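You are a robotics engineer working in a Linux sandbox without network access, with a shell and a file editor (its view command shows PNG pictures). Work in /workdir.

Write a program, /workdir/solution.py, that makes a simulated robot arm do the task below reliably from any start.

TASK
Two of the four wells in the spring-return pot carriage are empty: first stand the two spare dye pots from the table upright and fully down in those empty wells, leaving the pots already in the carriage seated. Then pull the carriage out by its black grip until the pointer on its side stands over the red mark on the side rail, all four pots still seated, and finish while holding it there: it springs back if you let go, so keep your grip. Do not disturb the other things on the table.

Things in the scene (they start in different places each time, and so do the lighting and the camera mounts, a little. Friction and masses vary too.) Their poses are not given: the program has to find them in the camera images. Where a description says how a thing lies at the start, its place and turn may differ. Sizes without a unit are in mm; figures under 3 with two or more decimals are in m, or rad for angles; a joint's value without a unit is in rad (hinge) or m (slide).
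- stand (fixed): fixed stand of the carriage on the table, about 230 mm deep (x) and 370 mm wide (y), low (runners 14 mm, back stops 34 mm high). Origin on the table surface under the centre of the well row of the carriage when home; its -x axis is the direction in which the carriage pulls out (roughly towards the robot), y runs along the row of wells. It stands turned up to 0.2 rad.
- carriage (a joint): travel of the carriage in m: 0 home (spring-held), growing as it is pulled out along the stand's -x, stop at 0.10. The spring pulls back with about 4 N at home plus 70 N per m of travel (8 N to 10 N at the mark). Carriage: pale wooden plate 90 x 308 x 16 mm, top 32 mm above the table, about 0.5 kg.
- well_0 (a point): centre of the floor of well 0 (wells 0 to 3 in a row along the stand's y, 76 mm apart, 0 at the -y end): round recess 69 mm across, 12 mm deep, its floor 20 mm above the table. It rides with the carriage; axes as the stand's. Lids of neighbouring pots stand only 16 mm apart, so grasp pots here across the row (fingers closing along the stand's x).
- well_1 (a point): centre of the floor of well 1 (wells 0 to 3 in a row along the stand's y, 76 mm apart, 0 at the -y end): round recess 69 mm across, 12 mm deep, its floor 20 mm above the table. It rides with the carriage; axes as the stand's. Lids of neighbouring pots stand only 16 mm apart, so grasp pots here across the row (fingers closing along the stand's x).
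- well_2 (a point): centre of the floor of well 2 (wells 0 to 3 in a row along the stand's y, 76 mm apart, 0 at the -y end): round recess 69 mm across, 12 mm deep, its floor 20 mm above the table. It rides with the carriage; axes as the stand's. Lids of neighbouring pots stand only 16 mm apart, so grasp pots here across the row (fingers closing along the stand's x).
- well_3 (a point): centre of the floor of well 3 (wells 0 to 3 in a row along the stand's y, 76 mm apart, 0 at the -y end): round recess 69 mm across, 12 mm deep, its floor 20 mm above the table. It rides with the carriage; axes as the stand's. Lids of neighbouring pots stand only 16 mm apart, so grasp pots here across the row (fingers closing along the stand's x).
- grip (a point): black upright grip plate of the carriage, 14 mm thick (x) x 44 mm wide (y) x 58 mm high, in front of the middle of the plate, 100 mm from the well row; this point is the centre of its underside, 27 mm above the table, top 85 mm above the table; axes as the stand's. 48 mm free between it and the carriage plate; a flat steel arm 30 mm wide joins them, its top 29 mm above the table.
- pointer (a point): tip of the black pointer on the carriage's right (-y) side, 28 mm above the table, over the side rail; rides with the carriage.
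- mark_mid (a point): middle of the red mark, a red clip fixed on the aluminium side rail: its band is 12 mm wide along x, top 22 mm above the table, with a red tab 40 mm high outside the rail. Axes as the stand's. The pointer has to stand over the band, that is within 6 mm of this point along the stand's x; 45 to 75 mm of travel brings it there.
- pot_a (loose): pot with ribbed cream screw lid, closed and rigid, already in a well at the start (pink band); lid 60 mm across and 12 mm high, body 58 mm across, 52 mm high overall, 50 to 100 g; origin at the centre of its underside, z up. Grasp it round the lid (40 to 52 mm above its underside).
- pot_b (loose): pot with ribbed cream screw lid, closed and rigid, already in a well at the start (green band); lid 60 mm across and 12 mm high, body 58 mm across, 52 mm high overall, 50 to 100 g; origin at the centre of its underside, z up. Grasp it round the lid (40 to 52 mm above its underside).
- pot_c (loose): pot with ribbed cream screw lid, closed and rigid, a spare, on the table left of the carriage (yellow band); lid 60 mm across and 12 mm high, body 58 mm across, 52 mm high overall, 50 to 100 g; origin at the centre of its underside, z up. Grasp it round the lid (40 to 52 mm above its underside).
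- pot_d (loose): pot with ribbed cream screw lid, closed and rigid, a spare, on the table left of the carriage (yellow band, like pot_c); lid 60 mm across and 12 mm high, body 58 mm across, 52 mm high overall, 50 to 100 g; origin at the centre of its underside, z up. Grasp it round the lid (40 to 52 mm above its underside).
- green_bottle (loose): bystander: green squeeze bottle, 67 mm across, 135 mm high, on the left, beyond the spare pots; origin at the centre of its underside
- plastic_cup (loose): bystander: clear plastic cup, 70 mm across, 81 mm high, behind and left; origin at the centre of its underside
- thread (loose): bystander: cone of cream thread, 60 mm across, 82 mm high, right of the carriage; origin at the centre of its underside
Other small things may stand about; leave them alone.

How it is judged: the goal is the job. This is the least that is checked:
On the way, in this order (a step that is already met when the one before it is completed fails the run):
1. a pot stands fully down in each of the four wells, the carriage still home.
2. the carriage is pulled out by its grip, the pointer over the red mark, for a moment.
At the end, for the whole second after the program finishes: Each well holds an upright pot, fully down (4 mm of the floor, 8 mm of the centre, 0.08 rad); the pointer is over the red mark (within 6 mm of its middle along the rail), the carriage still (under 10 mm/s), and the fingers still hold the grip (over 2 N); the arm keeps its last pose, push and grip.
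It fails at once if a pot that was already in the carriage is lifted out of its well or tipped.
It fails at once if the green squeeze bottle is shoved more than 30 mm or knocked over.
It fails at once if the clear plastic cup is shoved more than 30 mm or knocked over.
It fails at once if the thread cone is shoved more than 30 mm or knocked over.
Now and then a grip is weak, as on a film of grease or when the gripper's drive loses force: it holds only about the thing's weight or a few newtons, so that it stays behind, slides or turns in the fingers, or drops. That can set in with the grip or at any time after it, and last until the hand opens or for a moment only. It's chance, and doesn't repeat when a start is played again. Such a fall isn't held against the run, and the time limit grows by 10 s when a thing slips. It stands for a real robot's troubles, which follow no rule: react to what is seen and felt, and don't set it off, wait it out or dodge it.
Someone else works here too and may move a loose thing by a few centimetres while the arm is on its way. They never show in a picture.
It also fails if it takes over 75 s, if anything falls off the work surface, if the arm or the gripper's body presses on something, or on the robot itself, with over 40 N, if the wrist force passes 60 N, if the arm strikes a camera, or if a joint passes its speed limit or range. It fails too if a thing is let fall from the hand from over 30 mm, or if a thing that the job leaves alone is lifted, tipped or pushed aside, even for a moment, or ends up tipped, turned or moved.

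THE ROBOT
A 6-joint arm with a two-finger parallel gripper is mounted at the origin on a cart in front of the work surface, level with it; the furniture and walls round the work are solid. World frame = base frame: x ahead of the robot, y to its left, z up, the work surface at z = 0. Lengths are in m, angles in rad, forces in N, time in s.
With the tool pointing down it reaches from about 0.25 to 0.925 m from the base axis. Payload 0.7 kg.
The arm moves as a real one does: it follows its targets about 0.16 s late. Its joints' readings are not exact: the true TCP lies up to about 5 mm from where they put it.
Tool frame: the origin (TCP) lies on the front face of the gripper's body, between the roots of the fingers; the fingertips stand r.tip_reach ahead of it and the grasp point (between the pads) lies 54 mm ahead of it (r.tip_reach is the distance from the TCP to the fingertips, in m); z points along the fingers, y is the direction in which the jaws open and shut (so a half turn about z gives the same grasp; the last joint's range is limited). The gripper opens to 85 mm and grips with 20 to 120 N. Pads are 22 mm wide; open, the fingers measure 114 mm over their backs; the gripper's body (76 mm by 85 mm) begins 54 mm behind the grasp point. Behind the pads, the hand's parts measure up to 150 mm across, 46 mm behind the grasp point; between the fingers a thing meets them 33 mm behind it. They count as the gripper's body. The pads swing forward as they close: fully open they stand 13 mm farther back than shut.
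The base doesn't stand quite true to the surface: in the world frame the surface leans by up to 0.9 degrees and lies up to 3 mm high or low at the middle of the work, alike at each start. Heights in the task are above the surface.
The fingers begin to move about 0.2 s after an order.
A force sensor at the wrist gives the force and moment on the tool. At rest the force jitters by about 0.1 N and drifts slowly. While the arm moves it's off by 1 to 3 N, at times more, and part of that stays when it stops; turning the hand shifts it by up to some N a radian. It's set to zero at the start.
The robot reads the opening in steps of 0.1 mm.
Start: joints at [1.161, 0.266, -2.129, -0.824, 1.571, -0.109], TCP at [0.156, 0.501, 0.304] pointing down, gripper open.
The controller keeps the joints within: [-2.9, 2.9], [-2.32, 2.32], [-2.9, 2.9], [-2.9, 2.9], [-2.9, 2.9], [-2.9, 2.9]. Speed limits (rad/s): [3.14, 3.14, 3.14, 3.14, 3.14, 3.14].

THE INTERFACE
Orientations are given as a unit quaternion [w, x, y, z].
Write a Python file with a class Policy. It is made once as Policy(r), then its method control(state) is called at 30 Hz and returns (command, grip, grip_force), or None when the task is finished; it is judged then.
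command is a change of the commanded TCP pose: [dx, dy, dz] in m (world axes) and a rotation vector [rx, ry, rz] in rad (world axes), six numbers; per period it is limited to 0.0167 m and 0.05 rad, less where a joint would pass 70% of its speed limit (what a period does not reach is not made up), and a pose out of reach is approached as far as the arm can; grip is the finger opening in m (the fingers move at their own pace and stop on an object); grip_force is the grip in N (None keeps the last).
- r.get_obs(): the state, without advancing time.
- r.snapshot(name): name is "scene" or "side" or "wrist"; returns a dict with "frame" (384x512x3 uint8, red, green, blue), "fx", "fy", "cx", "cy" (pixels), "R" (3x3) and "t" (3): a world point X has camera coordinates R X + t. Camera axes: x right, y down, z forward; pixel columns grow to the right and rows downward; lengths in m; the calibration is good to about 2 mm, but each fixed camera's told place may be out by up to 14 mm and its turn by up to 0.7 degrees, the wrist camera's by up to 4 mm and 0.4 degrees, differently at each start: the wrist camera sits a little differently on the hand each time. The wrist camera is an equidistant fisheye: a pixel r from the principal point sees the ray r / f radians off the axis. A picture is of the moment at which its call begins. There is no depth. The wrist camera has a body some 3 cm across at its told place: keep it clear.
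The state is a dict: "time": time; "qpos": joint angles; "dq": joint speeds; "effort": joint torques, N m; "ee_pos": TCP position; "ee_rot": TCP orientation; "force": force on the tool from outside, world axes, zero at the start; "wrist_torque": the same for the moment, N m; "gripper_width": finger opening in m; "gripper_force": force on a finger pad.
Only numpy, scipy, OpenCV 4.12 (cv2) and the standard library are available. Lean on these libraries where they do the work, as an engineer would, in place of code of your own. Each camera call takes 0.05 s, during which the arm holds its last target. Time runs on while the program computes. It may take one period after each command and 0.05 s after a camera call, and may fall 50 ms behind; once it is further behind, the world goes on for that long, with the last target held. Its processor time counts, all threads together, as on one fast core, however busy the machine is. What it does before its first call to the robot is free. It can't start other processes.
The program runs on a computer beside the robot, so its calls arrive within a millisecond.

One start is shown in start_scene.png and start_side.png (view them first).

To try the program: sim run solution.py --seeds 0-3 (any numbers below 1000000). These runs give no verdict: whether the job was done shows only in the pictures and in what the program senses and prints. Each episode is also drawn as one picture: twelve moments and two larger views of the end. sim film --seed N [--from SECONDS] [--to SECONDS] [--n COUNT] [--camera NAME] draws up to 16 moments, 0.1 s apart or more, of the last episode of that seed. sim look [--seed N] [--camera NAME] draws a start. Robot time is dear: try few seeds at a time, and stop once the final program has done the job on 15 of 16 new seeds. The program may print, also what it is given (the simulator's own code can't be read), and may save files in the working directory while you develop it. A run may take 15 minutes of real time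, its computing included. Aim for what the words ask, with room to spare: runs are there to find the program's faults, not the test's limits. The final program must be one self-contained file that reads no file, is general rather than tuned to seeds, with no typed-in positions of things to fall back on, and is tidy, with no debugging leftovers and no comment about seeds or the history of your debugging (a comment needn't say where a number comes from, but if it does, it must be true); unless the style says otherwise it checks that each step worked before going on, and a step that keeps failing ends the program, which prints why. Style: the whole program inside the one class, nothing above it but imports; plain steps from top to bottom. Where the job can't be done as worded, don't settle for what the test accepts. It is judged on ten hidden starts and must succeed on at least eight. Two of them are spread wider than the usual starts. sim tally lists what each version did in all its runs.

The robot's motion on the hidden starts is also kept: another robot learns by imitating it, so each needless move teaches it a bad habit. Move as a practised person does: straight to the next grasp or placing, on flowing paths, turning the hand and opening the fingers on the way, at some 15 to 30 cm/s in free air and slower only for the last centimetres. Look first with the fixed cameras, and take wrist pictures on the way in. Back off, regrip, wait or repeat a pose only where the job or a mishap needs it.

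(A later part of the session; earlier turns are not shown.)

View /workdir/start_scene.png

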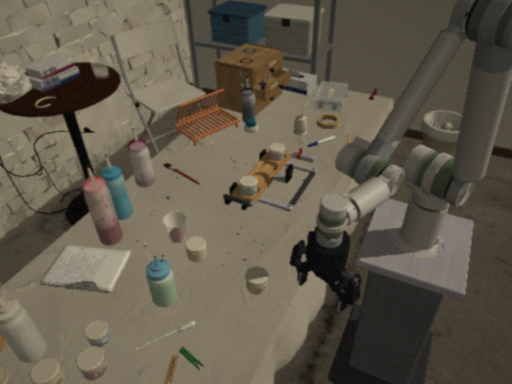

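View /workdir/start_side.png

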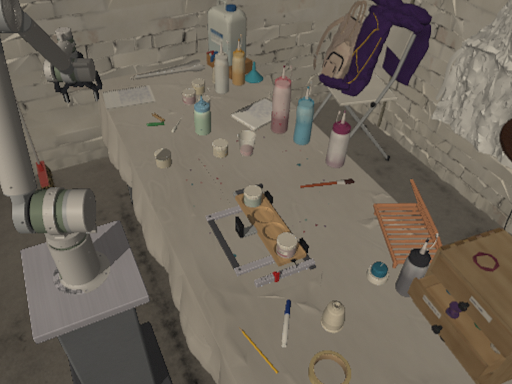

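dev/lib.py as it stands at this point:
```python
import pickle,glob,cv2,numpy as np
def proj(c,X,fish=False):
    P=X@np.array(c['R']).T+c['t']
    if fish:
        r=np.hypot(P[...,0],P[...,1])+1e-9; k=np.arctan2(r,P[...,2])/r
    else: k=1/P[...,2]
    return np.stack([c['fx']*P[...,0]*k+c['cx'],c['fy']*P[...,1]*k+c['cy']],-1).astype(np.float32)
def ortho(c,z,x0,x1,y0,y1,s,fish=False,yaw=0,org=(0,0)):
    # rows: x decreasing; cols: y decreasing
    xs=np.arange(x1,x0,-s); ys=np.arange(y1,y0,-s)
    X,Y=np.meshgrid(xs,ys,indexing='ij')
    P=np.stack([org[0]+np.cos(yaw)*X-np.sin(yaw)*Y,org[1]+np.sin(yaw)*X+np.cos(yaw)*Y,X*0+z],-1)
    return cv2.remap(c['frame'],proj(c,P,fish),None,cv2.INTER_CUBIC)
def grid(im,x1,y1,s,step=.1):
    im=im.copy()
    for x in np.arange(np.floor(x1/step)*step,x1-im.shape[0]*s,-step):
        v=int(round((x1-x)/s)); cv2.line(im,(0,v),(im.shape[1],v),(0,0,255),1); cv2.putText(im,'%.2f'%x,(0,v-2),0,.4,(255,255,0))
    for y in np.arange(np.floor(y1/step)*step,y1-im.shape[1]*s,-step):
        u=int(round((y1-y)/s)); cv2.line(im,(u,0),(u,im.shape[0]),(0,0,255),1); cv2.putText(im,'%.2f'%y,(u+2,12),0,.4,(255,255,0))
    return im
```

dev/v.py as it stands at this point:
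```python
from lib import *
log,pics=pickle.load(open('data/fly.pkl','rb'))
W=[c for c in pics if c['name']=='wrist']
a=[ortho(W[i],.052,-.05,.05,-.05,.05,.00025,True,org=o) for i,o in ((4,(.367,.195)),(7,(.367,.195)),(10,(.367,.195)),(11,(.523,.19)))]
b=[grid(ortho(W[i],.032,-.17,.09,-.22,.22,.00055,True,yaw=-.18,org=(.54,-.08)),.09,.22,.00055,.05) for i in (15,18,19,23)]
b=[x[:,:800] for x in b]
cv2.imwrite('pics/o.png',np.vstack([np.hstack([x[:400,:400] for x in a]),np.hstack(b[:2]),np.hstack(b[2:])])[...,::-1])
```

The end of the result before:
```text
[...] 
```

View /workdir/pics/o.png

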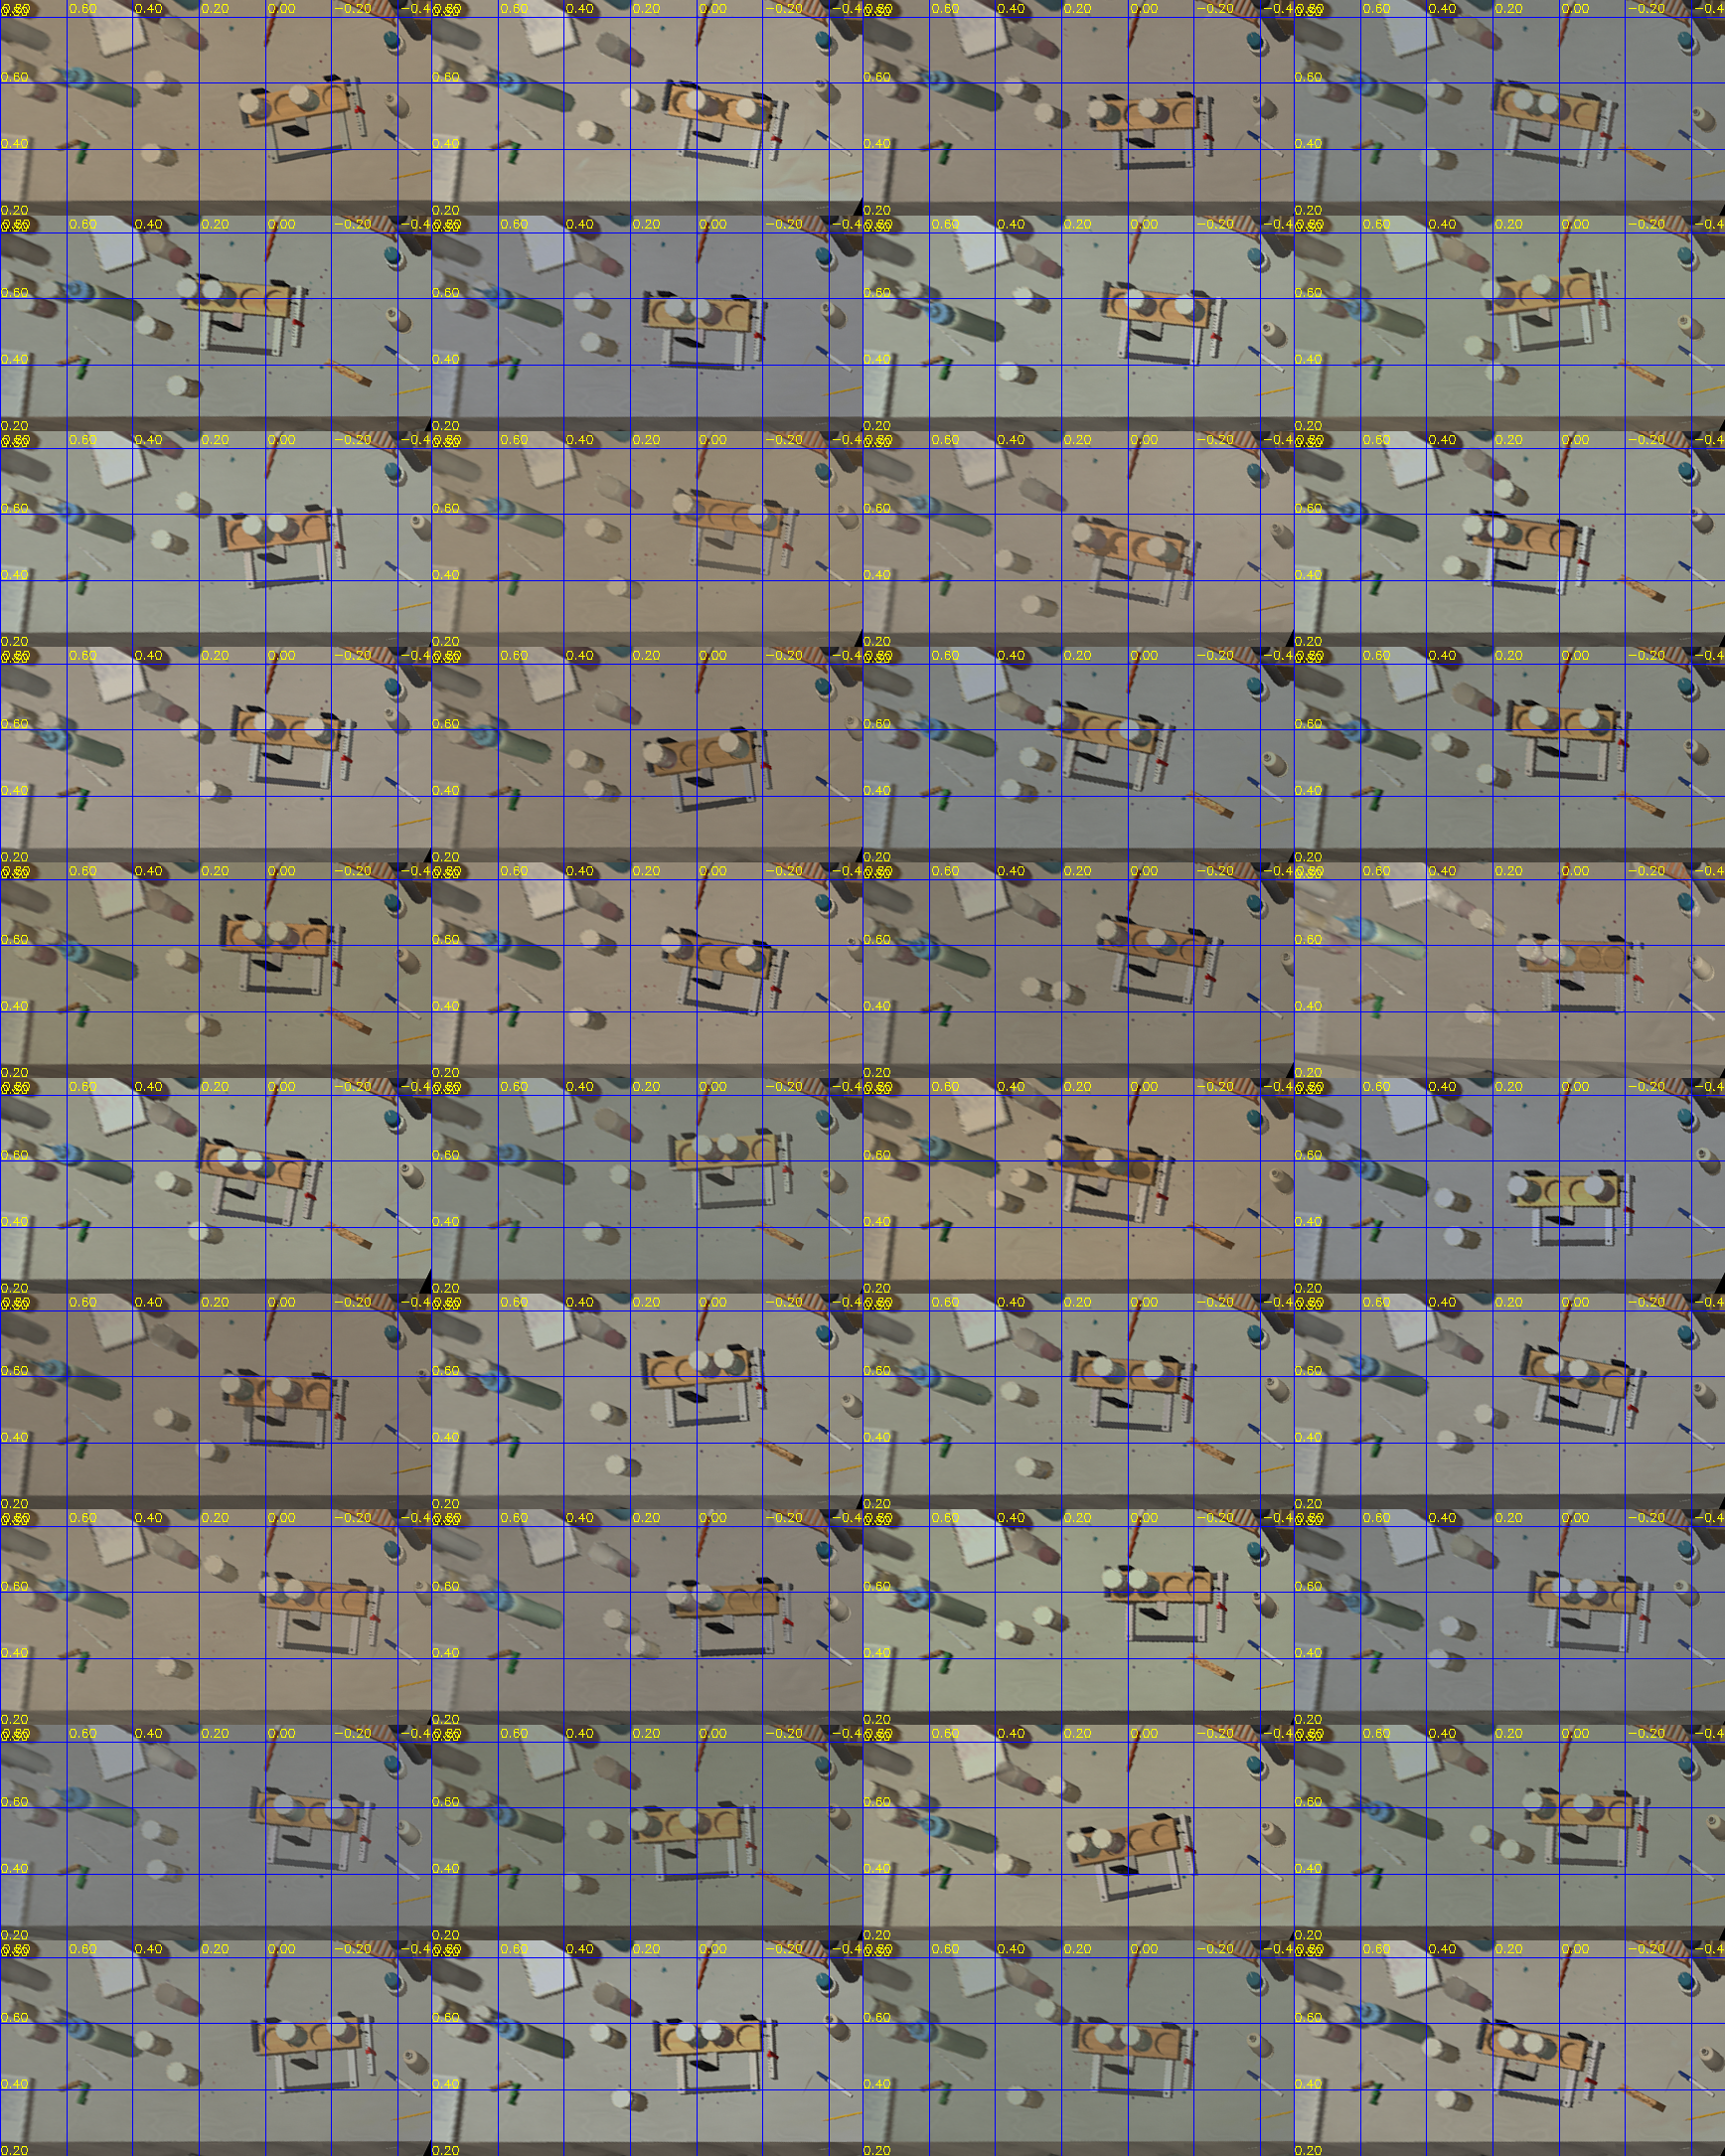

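```bash
cd /workdir; cat > dev/v.py <<'E'
from lib import *
L=pickle.load(open('data/looks.pkl','rb'))
im=[np.hstack([cv2.resize(L[i]['side']['frame'][80:310,130:350],None,fx=2,fy=2,interpolation=cv2.INTER_CUBIC),cv2.resize(L[i]['scene']['frame'][100:330,130:350],None,fx=2,fy=2,interpolation=cv2.INTER_CUBIC)]) for i in (10,20,12,30,23,11,33,35)]
cv2.imwrite('pics/o.png',np.vstack([np.hstack(im[i:i+2]) for i in range(0,8,2)])[...,::-1])
E
python3 dev/v.py
```

View /workdir/pics/o.png

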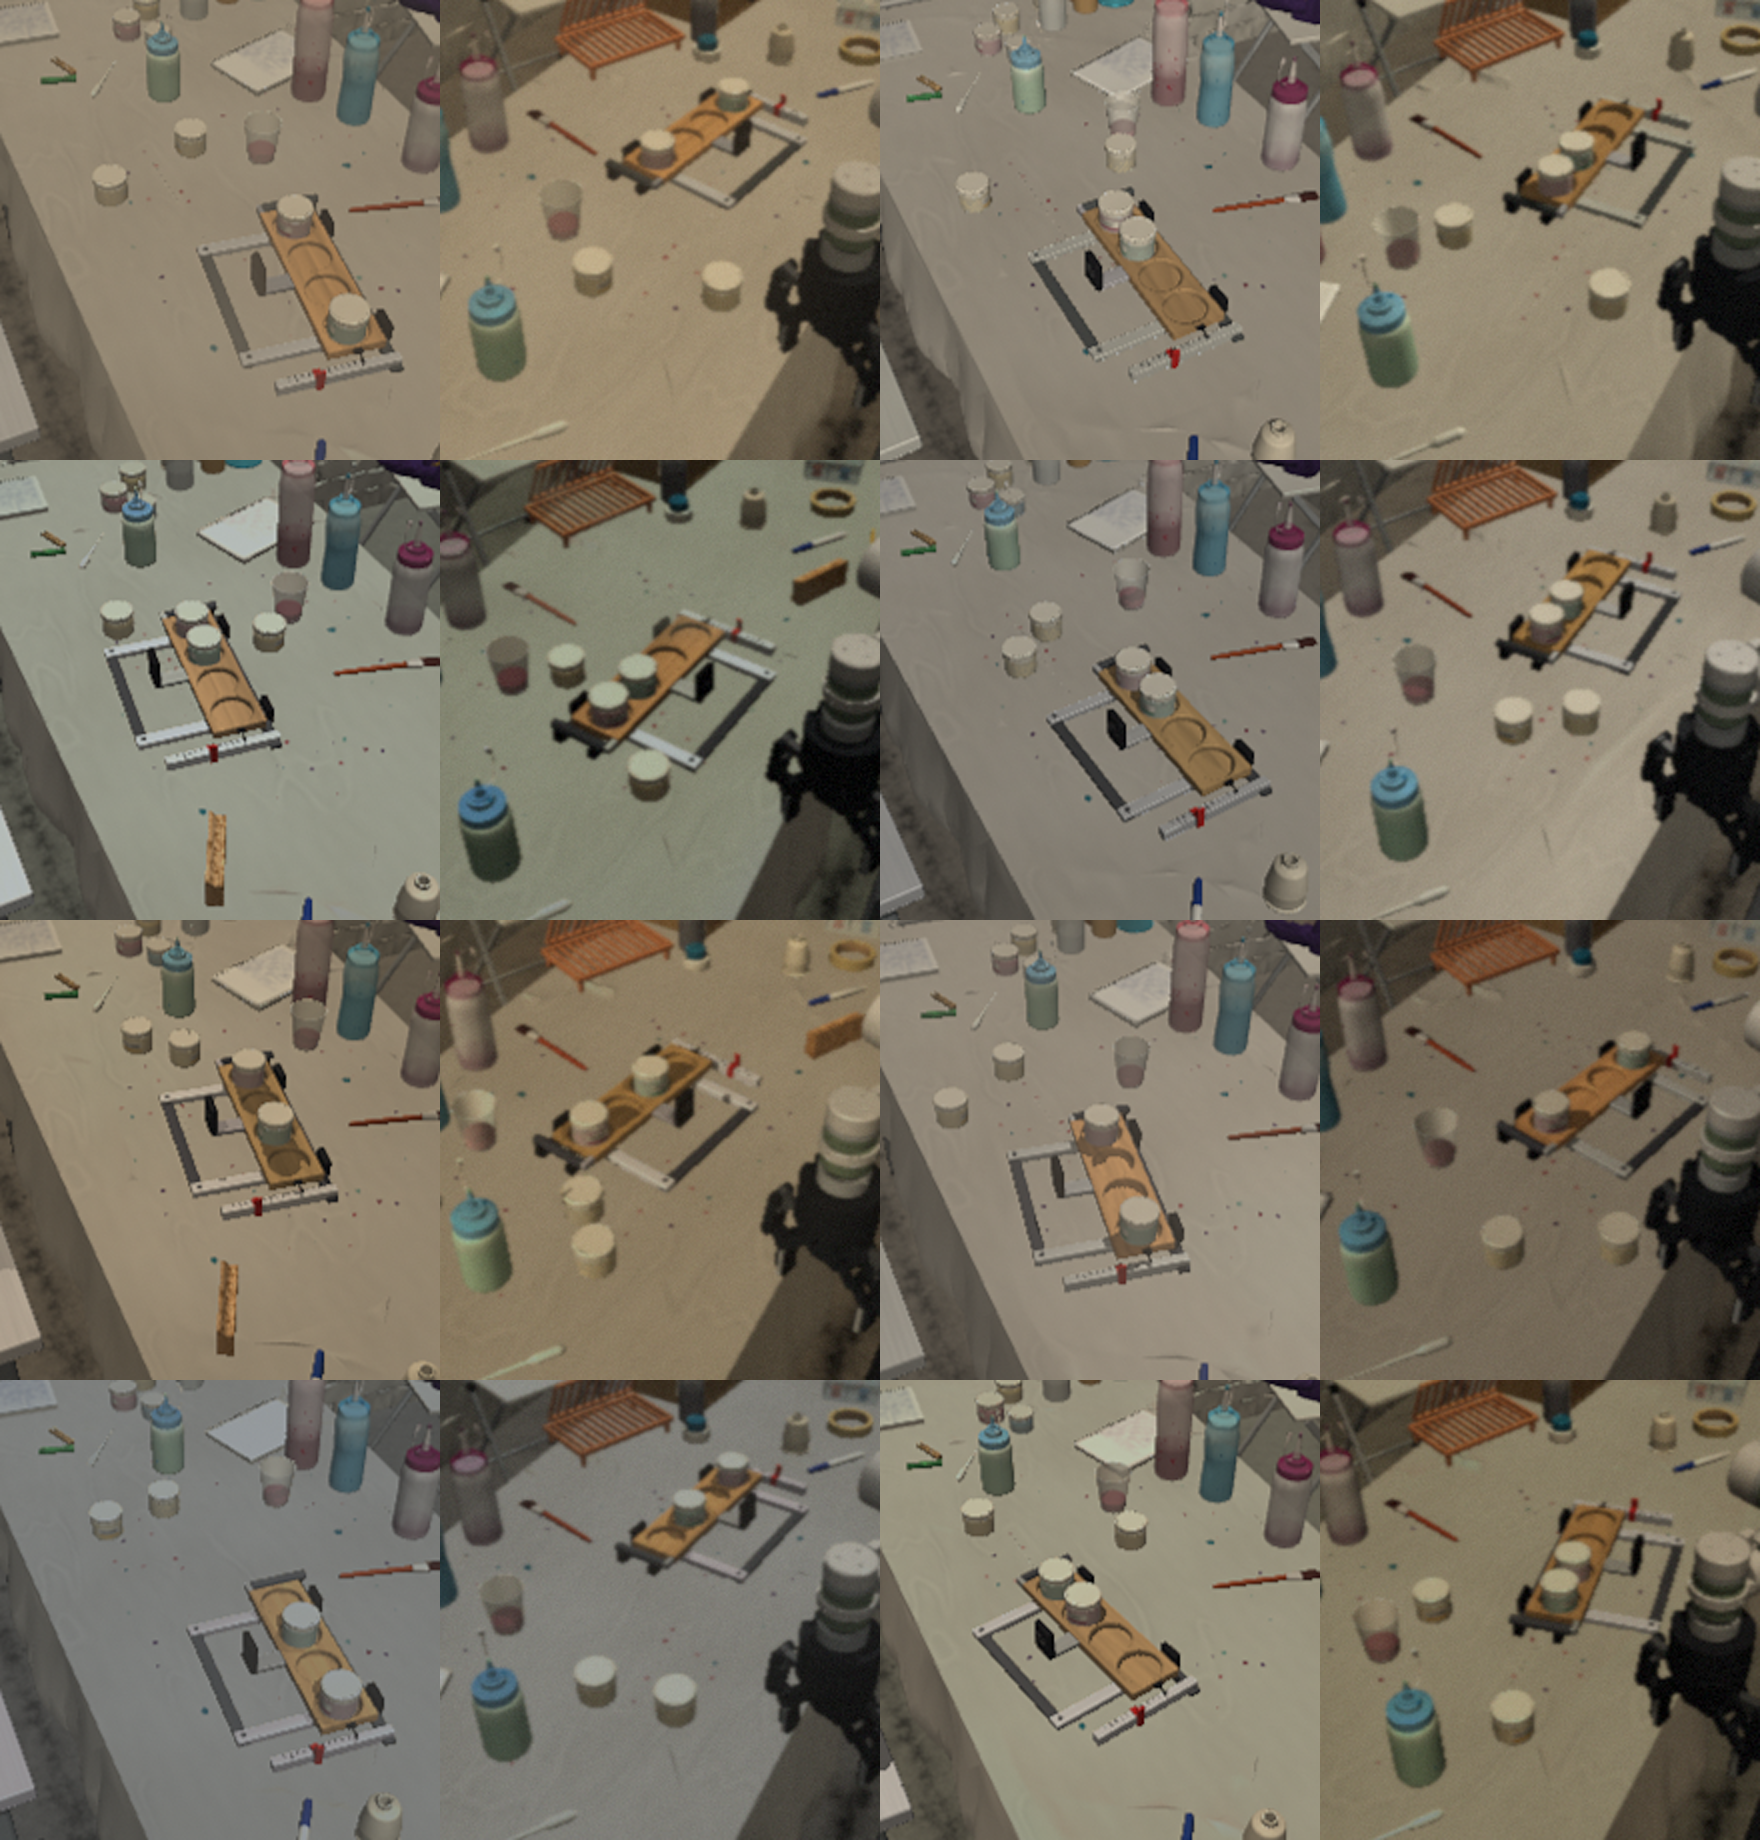

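```bash
cd /workdir; cat > dev/per.py <<'E'
import cv2
import numpy as np
from scipy import ndimage, optimize
from scipy.spatial.transform import Rotation


class P:
    UP = np.array([0.0, 0.0, 1.0])
    POT_H = 0.052
    PLATE_HALF = np.array([0.045, 0.154])
    PLATE_TOP = 0.032
    WELL_Y = 0.076 * (np.arange(4) - 1.5)
    WELL_FLOOR = 0.020

    def prep(self, view, name):
        view = dict(view)
        view["fisheye"] = name == "wrist"
        view["eye"] = -view["R"].T @ view["t"]
        view["log"] = log = cv2.log(view["frame"].astype(np.float32) + 12)
        view["wood"] = 0.5 * (log[..., 0] + log[..., 1]) - log[..., 2]
        return view

    @staticmethod
    def project(view, points):
        p = (points @ view["R"].T + view["t"]).astype(np.float32)
        if view["fisheye"]:
            radius = np.hypot(p[..., 0], p[..., 1]) + 1e-9
            scale = np.arctan2(radius, p[..., 2]) / radius
        else:
            scale = 1 / p[..., 2]
        return p[..., :2] * scale[..., None] * np.float32([view["fx"], view["fy"]]) + np.float32([view["cx"], view["cy"]])

    @staticmethod
    def sample(image, pixels):
        return cv2.remap(image, pixels.astype(np.float32), None, cv2.INTER_LINEAR, borderMode=cv2.BORDER_REPLICATE)

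    @staticmethod
    def grid(xs, ys, z):
        return np.stack(np.broadcast_arrays(np.asarray(xs)[:, None], np.asarray(ys)[None, :], z), -1)

    @staticmethod
    def on_stand(stand, local):
        c, s = np.cos(stand[3]), np.sin(stand[3])
        return stand[:3] + np.asarray(local) @ np.array([[c, s, 0], [-s, c, 0], [0, 0, 1]])

    def match_plate(self, view):
        step = 0.004
        area = self.grid(np.arange(0.25, 0.9, step), np.arange(-0.5, 0.5, step), self.PLATE_TOP - 0.004)
        wood = self.sample(view["wood"], self.project(view, area))
        wood = np.clip((wood - np.median(wood) - 0.1) / 0.15, 0, 1)
        cells = self.grid(np.arange(-32, 33) * step, np.arange(-50, 51) * step, 0)
        best = (-np.inf, None)
        for yaw in np.arange(-0.4, 0.41, 0.04):
            outside = (abs(self.on_stand([0, 0, 0, -yaw], cells)[..., :2]) - self.PLATE_HALF).max(-1)
            kernel = ((outside < 0) / (outside < 0).sum() - ((outside > 0) & (outside < 0.02)) / ((outside > 0) & (outside < 0.02)).sum())
            score = cv2.filter2D(wood, -1, kernel, borderType=cv2.BORDER_CONSTANT)
            if score.max() > best[0]:
                best = (score.max(), np.r_[area.reshape(-1, 3)[score.argmax(), :2], 0, yaw])
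        return best

    def gradients(self, view, blur):
        grey = cv2.GaussianBlur(view["log"].mean(-1), (0, 0), blur)
        return cv2.merge([cv2.Sobel(grey, -1, 1, 0, scale=blur / 8), cv2.Sobel(grey, -1, 0, 1, scale=blur / 8)])

    def outline(self, view, lids, n=24):
        a = np.linspace(0, 2 * np.pi, n, endpoint=False)
        to = view["eye"] - lids
        a = a + np.arctan2(to[:, 1], to[:, 0])[:, None]
        out = np.stack([np.cos(a), np.sin(a), 0 * a], -1)
        tan = np.cross(self.UP, out)
        k = np.arange(-n // 4 + 1, n // 4)
        sides = [n // 4, -n // 4] * 3
        depth = np.repeat([0.014, 0.028, 0.042], 2)[:, None]
        pts = np.concatenate([0.0295 * out - 0.001 * self.UP, 0.029 * out[:, k] - self.POT_H * self.UP, 0.029 * out[:, sides] - depth * self.UP], 1) + lids[:, None]
        tans = np.concatenate([tan, tan[:, k], np.broadcast_to(self.UP, out[:, sides].shape)], 1)
        return pts, tans

    def score(self, view, grad, lids, floor=0.008):
        pts, tans = self.outline(view, lids)
        px = self.project(view, pts)
        t = self.project(view, pts + 0.001 * tans) - px
        t /= np.linalg.norm(t, axis=-1, keepdims=True)
        g = self.sample(grad, px)
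        along = (g * t).sum(-1) ** 2
        total = (g * g).sum(-1)
        return (total - 2 * along) / (total + floor ** 2)
E
cat > dev/t1.py <<'E'
from lib import *
from per import P
from scipy import ndimage
import time
np.set_printoptions(precision=3,suppress=True,linewidth=200)
L=pickle.load(open('data/looks.pkl','rb')); p=P(); ims=[]
for i in range(41):
    V=[p.prep(L[i][n],n) for n in ('side','scene')]
    t0=time.time()
    m=[p.match_plate(v) for v in V]
    st=(m[0][1]+m[1][1])/2
    for v,(s,q) in zip(V,m):
        d=np.r_[(q-st)[:2],0]; v['t']=v['t']+v['R']@d; v['eye']=v['eye']-d
    t1=time.time()
    G=[p.gradients(v,1.0) for v in V]
    A=p.grid(np.arange(.27,.8,.005),np.arange(-.0,.6,.005),.052)
    S=[p.score(v,g,A.reshape(-1,3)).mean(-1).reshape(A.shape[:2]) for v,g in zip(V,G)]
    T=sum(ndimage.gaussian_filter(ndimage.maximum_filter(s,3),.7) for s in S)/2
    pk=np.argwhere(T==ndimage.maximum_filter(T,15)); pk=sorted(pk,key=lambda k:-T[tuple(k)])[:4]
    W=p.on_stand(st,[[0,y,.072] for y in p.WELL_Y])
    off=p.grid(np.linspace(-.008,.008,7),np.linspace(-.008,.008,7),0).reshape(-1,3)
    ring=np.array([[p.score(v,g,w+off)[:,:24].mean(-1).max() for w in W] for v,g in zip(V,G)])
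    wood=np.array([[np.mean(p.sample(v['wood'],p.project(v,w+2*off[None])))-np.median(v['wood']) for w in W] for v in V])
    print(i,'%.2f %.2f'%(m[0][0],m[1][0]),st,(m[0][1]-m[1][1]),np.array([T[tuple(k)] for k in pk]),ring.mean(0),wood.mean(0),'%.2f %.2f'%(t1-t0,time.time()-t1))
    im=ortho(V[0],.052,.25,.8,-.35,.6,.0025)
    for j,k in enumerate(pk):
        x,y,_=A[tuple(k)]; cv2.circle(im,(int((.6-y)/.0025),int((.8-x)/.0025)),13,(0,255,0) if j<2 else (255,0,0),1)
    for j in np.argsort(ring.mean(0))[2:]:
        x,y,_=W[j]; cv2.circle(im,(int((.6-y-.018)/.0025),int((.8-x-.01)/.0025)),3,(0,0,255),-1)
    cv2.putText(im,str(i),(0,20),0,.6,(255,255,0)); ims.append(im)
ims=ims[1:]
cv2.imwrite('pics/o.png',np.vstack([np.hstack(ims[i:i+5]) for i in range(0,40,5)])[...,::-1])
E
python3 dev/t1.py
```

View /workdir/pics/o.png

```text
0 0.55 0.58 [ 0.7  -0.22  0.   -0.1 ] [-0.308  0.256  0.    -0.2  ] [0.519 0.5   0.429 0.389] [0.103 0.57  0.582 0.252] [0.246 0.135 0.169 0.159] 0.09 0.24
1 0.57 0.60 [ 0.702 -0.214  0.     0.1  ] [-0.304  0.268  0.     0.2  ] [0.447 0.445 0.414 0.378] [0.222 0.559 0.189 0.608] [0.322 0.146 0.334 0.146] 0.09 0.18
2 0.51 0.61 [ 0.694 -0.2    0.    -0.08 ] [-0.32   0.296  0.    -0.16 ] [0.54  0.493 0.488 0.447] [0.435 0.234 0.583 0.233] [0.17  0.281 0.181 0.193] 0.09 0.18
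3 0.58 0.56 [ 0.686 -0.196  0.     0.02 ] [-0.336  0.304  0.     0.04 ] [0.532 0.521 0.483 0.462] [0.172 0.537 0.19  0.491] [0.294 0.128 0.304 0.136] 0.09 0.18
4 0.53 0.62 [ 0.696 -0.146  0.    -0.08 ] [-0.316  0.404  0.    -0.16 ] [0.62  0.548 0.508 0.46 ] [0.181 0.577 0.582 0.302] [0.32  0.132 0.14  0.147] 0.09 0.18
5 0.59 0.62 [ 0.734 -0.126  0.    -0.04 ] [-0.24   0.444  0.    -0.08 ] [0.581 0.55  0.455 0.447] [0.094 0.189 0.562 0.495] [0.383 0.342 0.165 0.109] 0.09 0.18
6 0.49 0.62 [ 0.708 -0.168  0.    -0.02 ] [-0.292  0.36   0.    -0.04 ] [0.521 0.513 0.508 0.498] [0.175 0.558 0.523 0.247] [0.357 0.15  0.165 0.186] 0.09 0.18
7 0.52 0.55 [ 0.72  -0.208  0.    -0.06 ] [-0.268  0.28   0.    -0.12 ] [0.534 0.512 0.487 0.453] [0.478 0.383 0.577 0.311] [0.081 0.241 0.155 0.157] 0.09 0.18
8 0.56 0.61 [ 0.742 -0.138  0.     0.06 ] [-0.224  0.42   0.     0.12 ] [0.479 0.478 0.418 0.414] [0.097 0.502 0.249 0.491] [0.329 0.135 0.299 0.115] 0.09 0.18
9 0.53 0.63 [ 0.708 -0.18   0.     0.06 ] [-0.292  0.336  0.     0.12 ] [0.511 0.506 0.484 0.438] [0.22  0.514 0.5   0.232] [0.336 0.158 0.177 0.195] 0.09 0.18
10 0.58 0.58 [ 0.73 -0.22  0.   -0.08] [-0.248  0.256  0.    -0.16 ] [0.647 0.453 0.444 0.441] [0.421 0.078 0.251 0.616] [0.127 0.266 0.277 0.136] 0.09 0.19
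11 0.55 0.63 [ 0.684 -0.172  0.    -0.1  ] [-0.34   0.352  0.    -0.2  ] [0.507 0.45  0.447 0.417] [0.403 0.193 0.291 0.534] [0.163 0.308 0.277 0.16 ] 0.09 0.18
12 0.61 0.55 [ 0.54   0.128  0.    -0.12 ] [ 0.004 -0.016  0.     0.   ] [0.795 0.717 0.676 0.603] [0.245 0.138 0.926 0.84 ] [ 0.213  0.322 -0.015 -0.011] 0.09 0.18
13 0.49 0.59 [ 0.732 -0.198  0.    -0.04 ] [-0.244  0.3    0.    -0.08 ] [0.602 0.502 0.44  0.436] [0.423 0.233 0.565 0.241] [0.148 0.285 0.182 0.169] 0.09 0.18
14 0.57 0.54 [0.534 0.004 0.    0.14 ] [ 0.008 -0.016  0.    -0.04 ] [0.824 0.821 0.478 0.474] [0.92  0.316 0.259 0.886] [0.019 0.241 0.327 0.018] 0.09 0.18
15 0.57 0.63 [ 0.732 -0.134  0.    -0.1  ] [-0.244  0.428  0.    -0.2  ] [0.522 0.508 0.5   0.494] [0.402 0.138 0.225 0.677] [0.175 0.378 0.33  0.107] 0.09 0.17
16 0.48 0.59 [ 0.742 -0.17   0.    -0.04 ] [-0.224  0.356  0.    -0.08 ] [0.501 0.479 0.476 0.444] [0.419 0.185 0.588 0.239] [0.165 0.316 0.148 0.188] 0.09 0.18
17 0.50 0.61 [ 0.744 -0.18   0.    -0.02 ] [-0.22   0.336  0.    -0.04 ] [0.552 0.462 0.428 0.423] [0.145 0.554 0.58  0.258] [0.322 0.157 0.184 0.184] 0.09 0.21
18 0.58 0.57 [ 0.716 -0.206  0.    -0.08 ] [-0.276  0.284  0.    -0.16 ] [0.532 0.529 0.504 0.468] [0.312 0.241 0.211 0.51 ] [0.137 0.265 0.303 0.137] 0.09 0.18
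19 0.59 0.57 [ 0.736 -0.208  0.    -0.08 ] [-0.236  0.28   0.    -0.16 ] [0.505 0.494 0.435 0.423] [0.054 0.546 0.242 0.486] [0.291 0.128 0.287 0.136] 0.09 0.18
20 0.59 0.58 [ 0.718 -0.194  0.    -0.   ] [-0.272  0.308  0.     0.   ] [0.526 0.457 0.384 0.327] [0.072 0.133 0.49  0.441] [0.302 0.283 0.171 0.15 ] 0.09 0.18
21 0.52 0.58 [ 0.726 -0.144  0.    -0.08 ] [-0.256  0.408  0.    -0.16 ] [0.559 0.494 0.482 0.469] [0.05  0.602 0.516 0.31 ] [0.288 0.124 0.156 0.148] 0.09 0.18
22 0.53 0.61 [ 0.746 -0.208  0.     0.04 ] [-0.216  0.28   0.     0.08 ] [0.561 0.559 0.507 0.464] [0.2   0.554 0.571 0.254] [0.306 0.121 0.139 0.18 ] 0.09 0.18
23 0.56 0.62 [ 0.73  -0.132  0.    -0.08 ] [-0.248  0.432  0.    -0.16 ] [0.448 0.445 0.409 0.398] [0.047 0.562 0.235 0.459] [0.283 0.169 0.273 0.163] 0.09 0.18
24 0.62 0.63 [ 0.686 -0.18   0.    -0.   ] [-0.336  0.336  0.     0.   ] [0.533 0.516 0.485 0.478] [0.535 0.203 0.189 0.536] [0.175 0.393 0.367 0.072] 0.09 0.18
25 0.52 0.61 [ 0.71  -0.188  0.    -0.02 ] [-0.288  0.32   0.    -0.04 ] [0.488 0.485 0.44  0.428] [0.172 0.536 0.286 0.546] [0.279 0.152 0.279 0.149] 0.09 0.18
26 0.50 0.60 [ 0.744 -0.166  0.     0.04 ] [-0.22   0.364  0.     0.08 ] [0.551 0.501 0.409 0.401] [0.538 0.56  0.185 0.301] [0.171 0.144 0.351 0.188] 0.09 0.19
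27 0.48 0.60 [ 0.736 -0.162  0.    -0.04 ] [-0.236  0.372  0.    -0.08 ] [0.526 0.472 0.469 0.443] [0.466 0.191 0.525 0.318] [0.16 0.28 0.18 0.16] 0.09 0.18
28 0.52 0.56 [ 0.738 -0.192  0.    -0.1  ] [-0.232  0.312  0.    -0.2  ] [0.584 0.558 0.535 0.515] [0.1   0.555 0.62  0.309] [0.267 0.119 0.157 0.16 ] 0.09 0.19
29 0.60 0.57 [ 0.726 -0.244  0.    -0.04 ] [-0.256  0.208  0.    -0.08 ] [0.468 0.459 0.413 0.368] [0.054 0.151 0.596 0.531] [0.291 0.247 0.171 0.137] 0.09 0.18
30 0.59 0.59 [ 0.72  -0.212  0.     0.02 ] [-0.268  0.272  0.     0.04 ] [0.495 0.46  0.459 0.425] [0.161 0.177 0.518 0.521] [0.339 0.299 0.17  0.138] 0.09 0.19
31 0.62 0.55 [ 0.742 -0.218  0.    -0.   ] [-0.224  0.26   0.     0.   ] [0.575 0.501 0.498 0.473] [0.068 0.218 0.571 0.562] [0.302 0.274 0.145 0.115] 0.09 0.19
32 0.51 0.60 [ 0.73  -0.204  0.    -0.04 ] [-0.248  0.288  0.    -0.08 ] [0.513 0.505 0.496 0.46 ] [0.065 0.526 0.596 0.294] [0.364 0.138 0.136 0.174] 0.09 0.18
33 0.51 0.59 [ 0.726 -0.228  0.    -0.04 ] [-0.256  0.24   0.    -0.08 ] [0.6   0.509 0.505 0.456] [0.531 0.206 0.563 0.229] [0.132 0.282 0.137 0.189] 0.09 0.19
34 0.57 0.58 [ 0.706 -0.154  0.     0.04 ] [-0.296  0.388  0.     0.08 ] [0.514 0.449 0.443 0.431] [0.097 0.555 0.226 0.582] [0.291 0.116 0.293 0.109] 0.09 0.19
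35 0.57 0.61 [ 0.68  -0.164  0.     0.1  ] [-0.348  0.368  0.     0.2  ] [0.484 0.467 0.424 0.4  ] [0.158 0.25  0.54  0.522] [0.323 0.292 0.188 0.138] 0.09 0.19
36 0.56 0.61 [ 0.728 -0.202  0.    -0.   ] [-0.252  0.292  0.     0.   ] [0.483 0.44  0.417 0.415] [0.147 0.583 0.163 0.577] [0.369 0.156 0.321 0.12 ] 0.09 0.20
37 0.55 0.57 [ 0.714 -0.23   0.     0.04 ] [-0.28   0.236  0.     0.08 ] [0.577 0.5   0.485 0.475] [0.473 0.173 0.5   0.271] [0.146 0.276 0.145 0.188] 0.10 0.20
38 0.51 0.61 [ 0.71  -0.184  0.     0.04 ] [-0.288  0.328  0.     0.08 ] [0.534 0.511 0.51  0.499] [0.235 0.589 0.501 0.336] [0.359 0.137 0.15  0.199] 0.10 0.20
39 0.52 0.57 [ 0.706 -0.166  0.    -0.04 ] [-0.296  0.364  0.    -0.08 ] [0.48  0.451 0.442 0.435] [0.102 0.557 0.577 0.196] [0.296 0.113 0.144 0.166] 0.09 0.19
40 0.51 0.60 [ 0.696 -0.126  0.    -0.08 ] [-0.316  0.444  0.    -0.16 ] [0.522 0.443 0.417 0.407] [0.172 0.547 0.6   0.32 ] [0.281 0.134 0.173 0.163] 0.09 0.19
```

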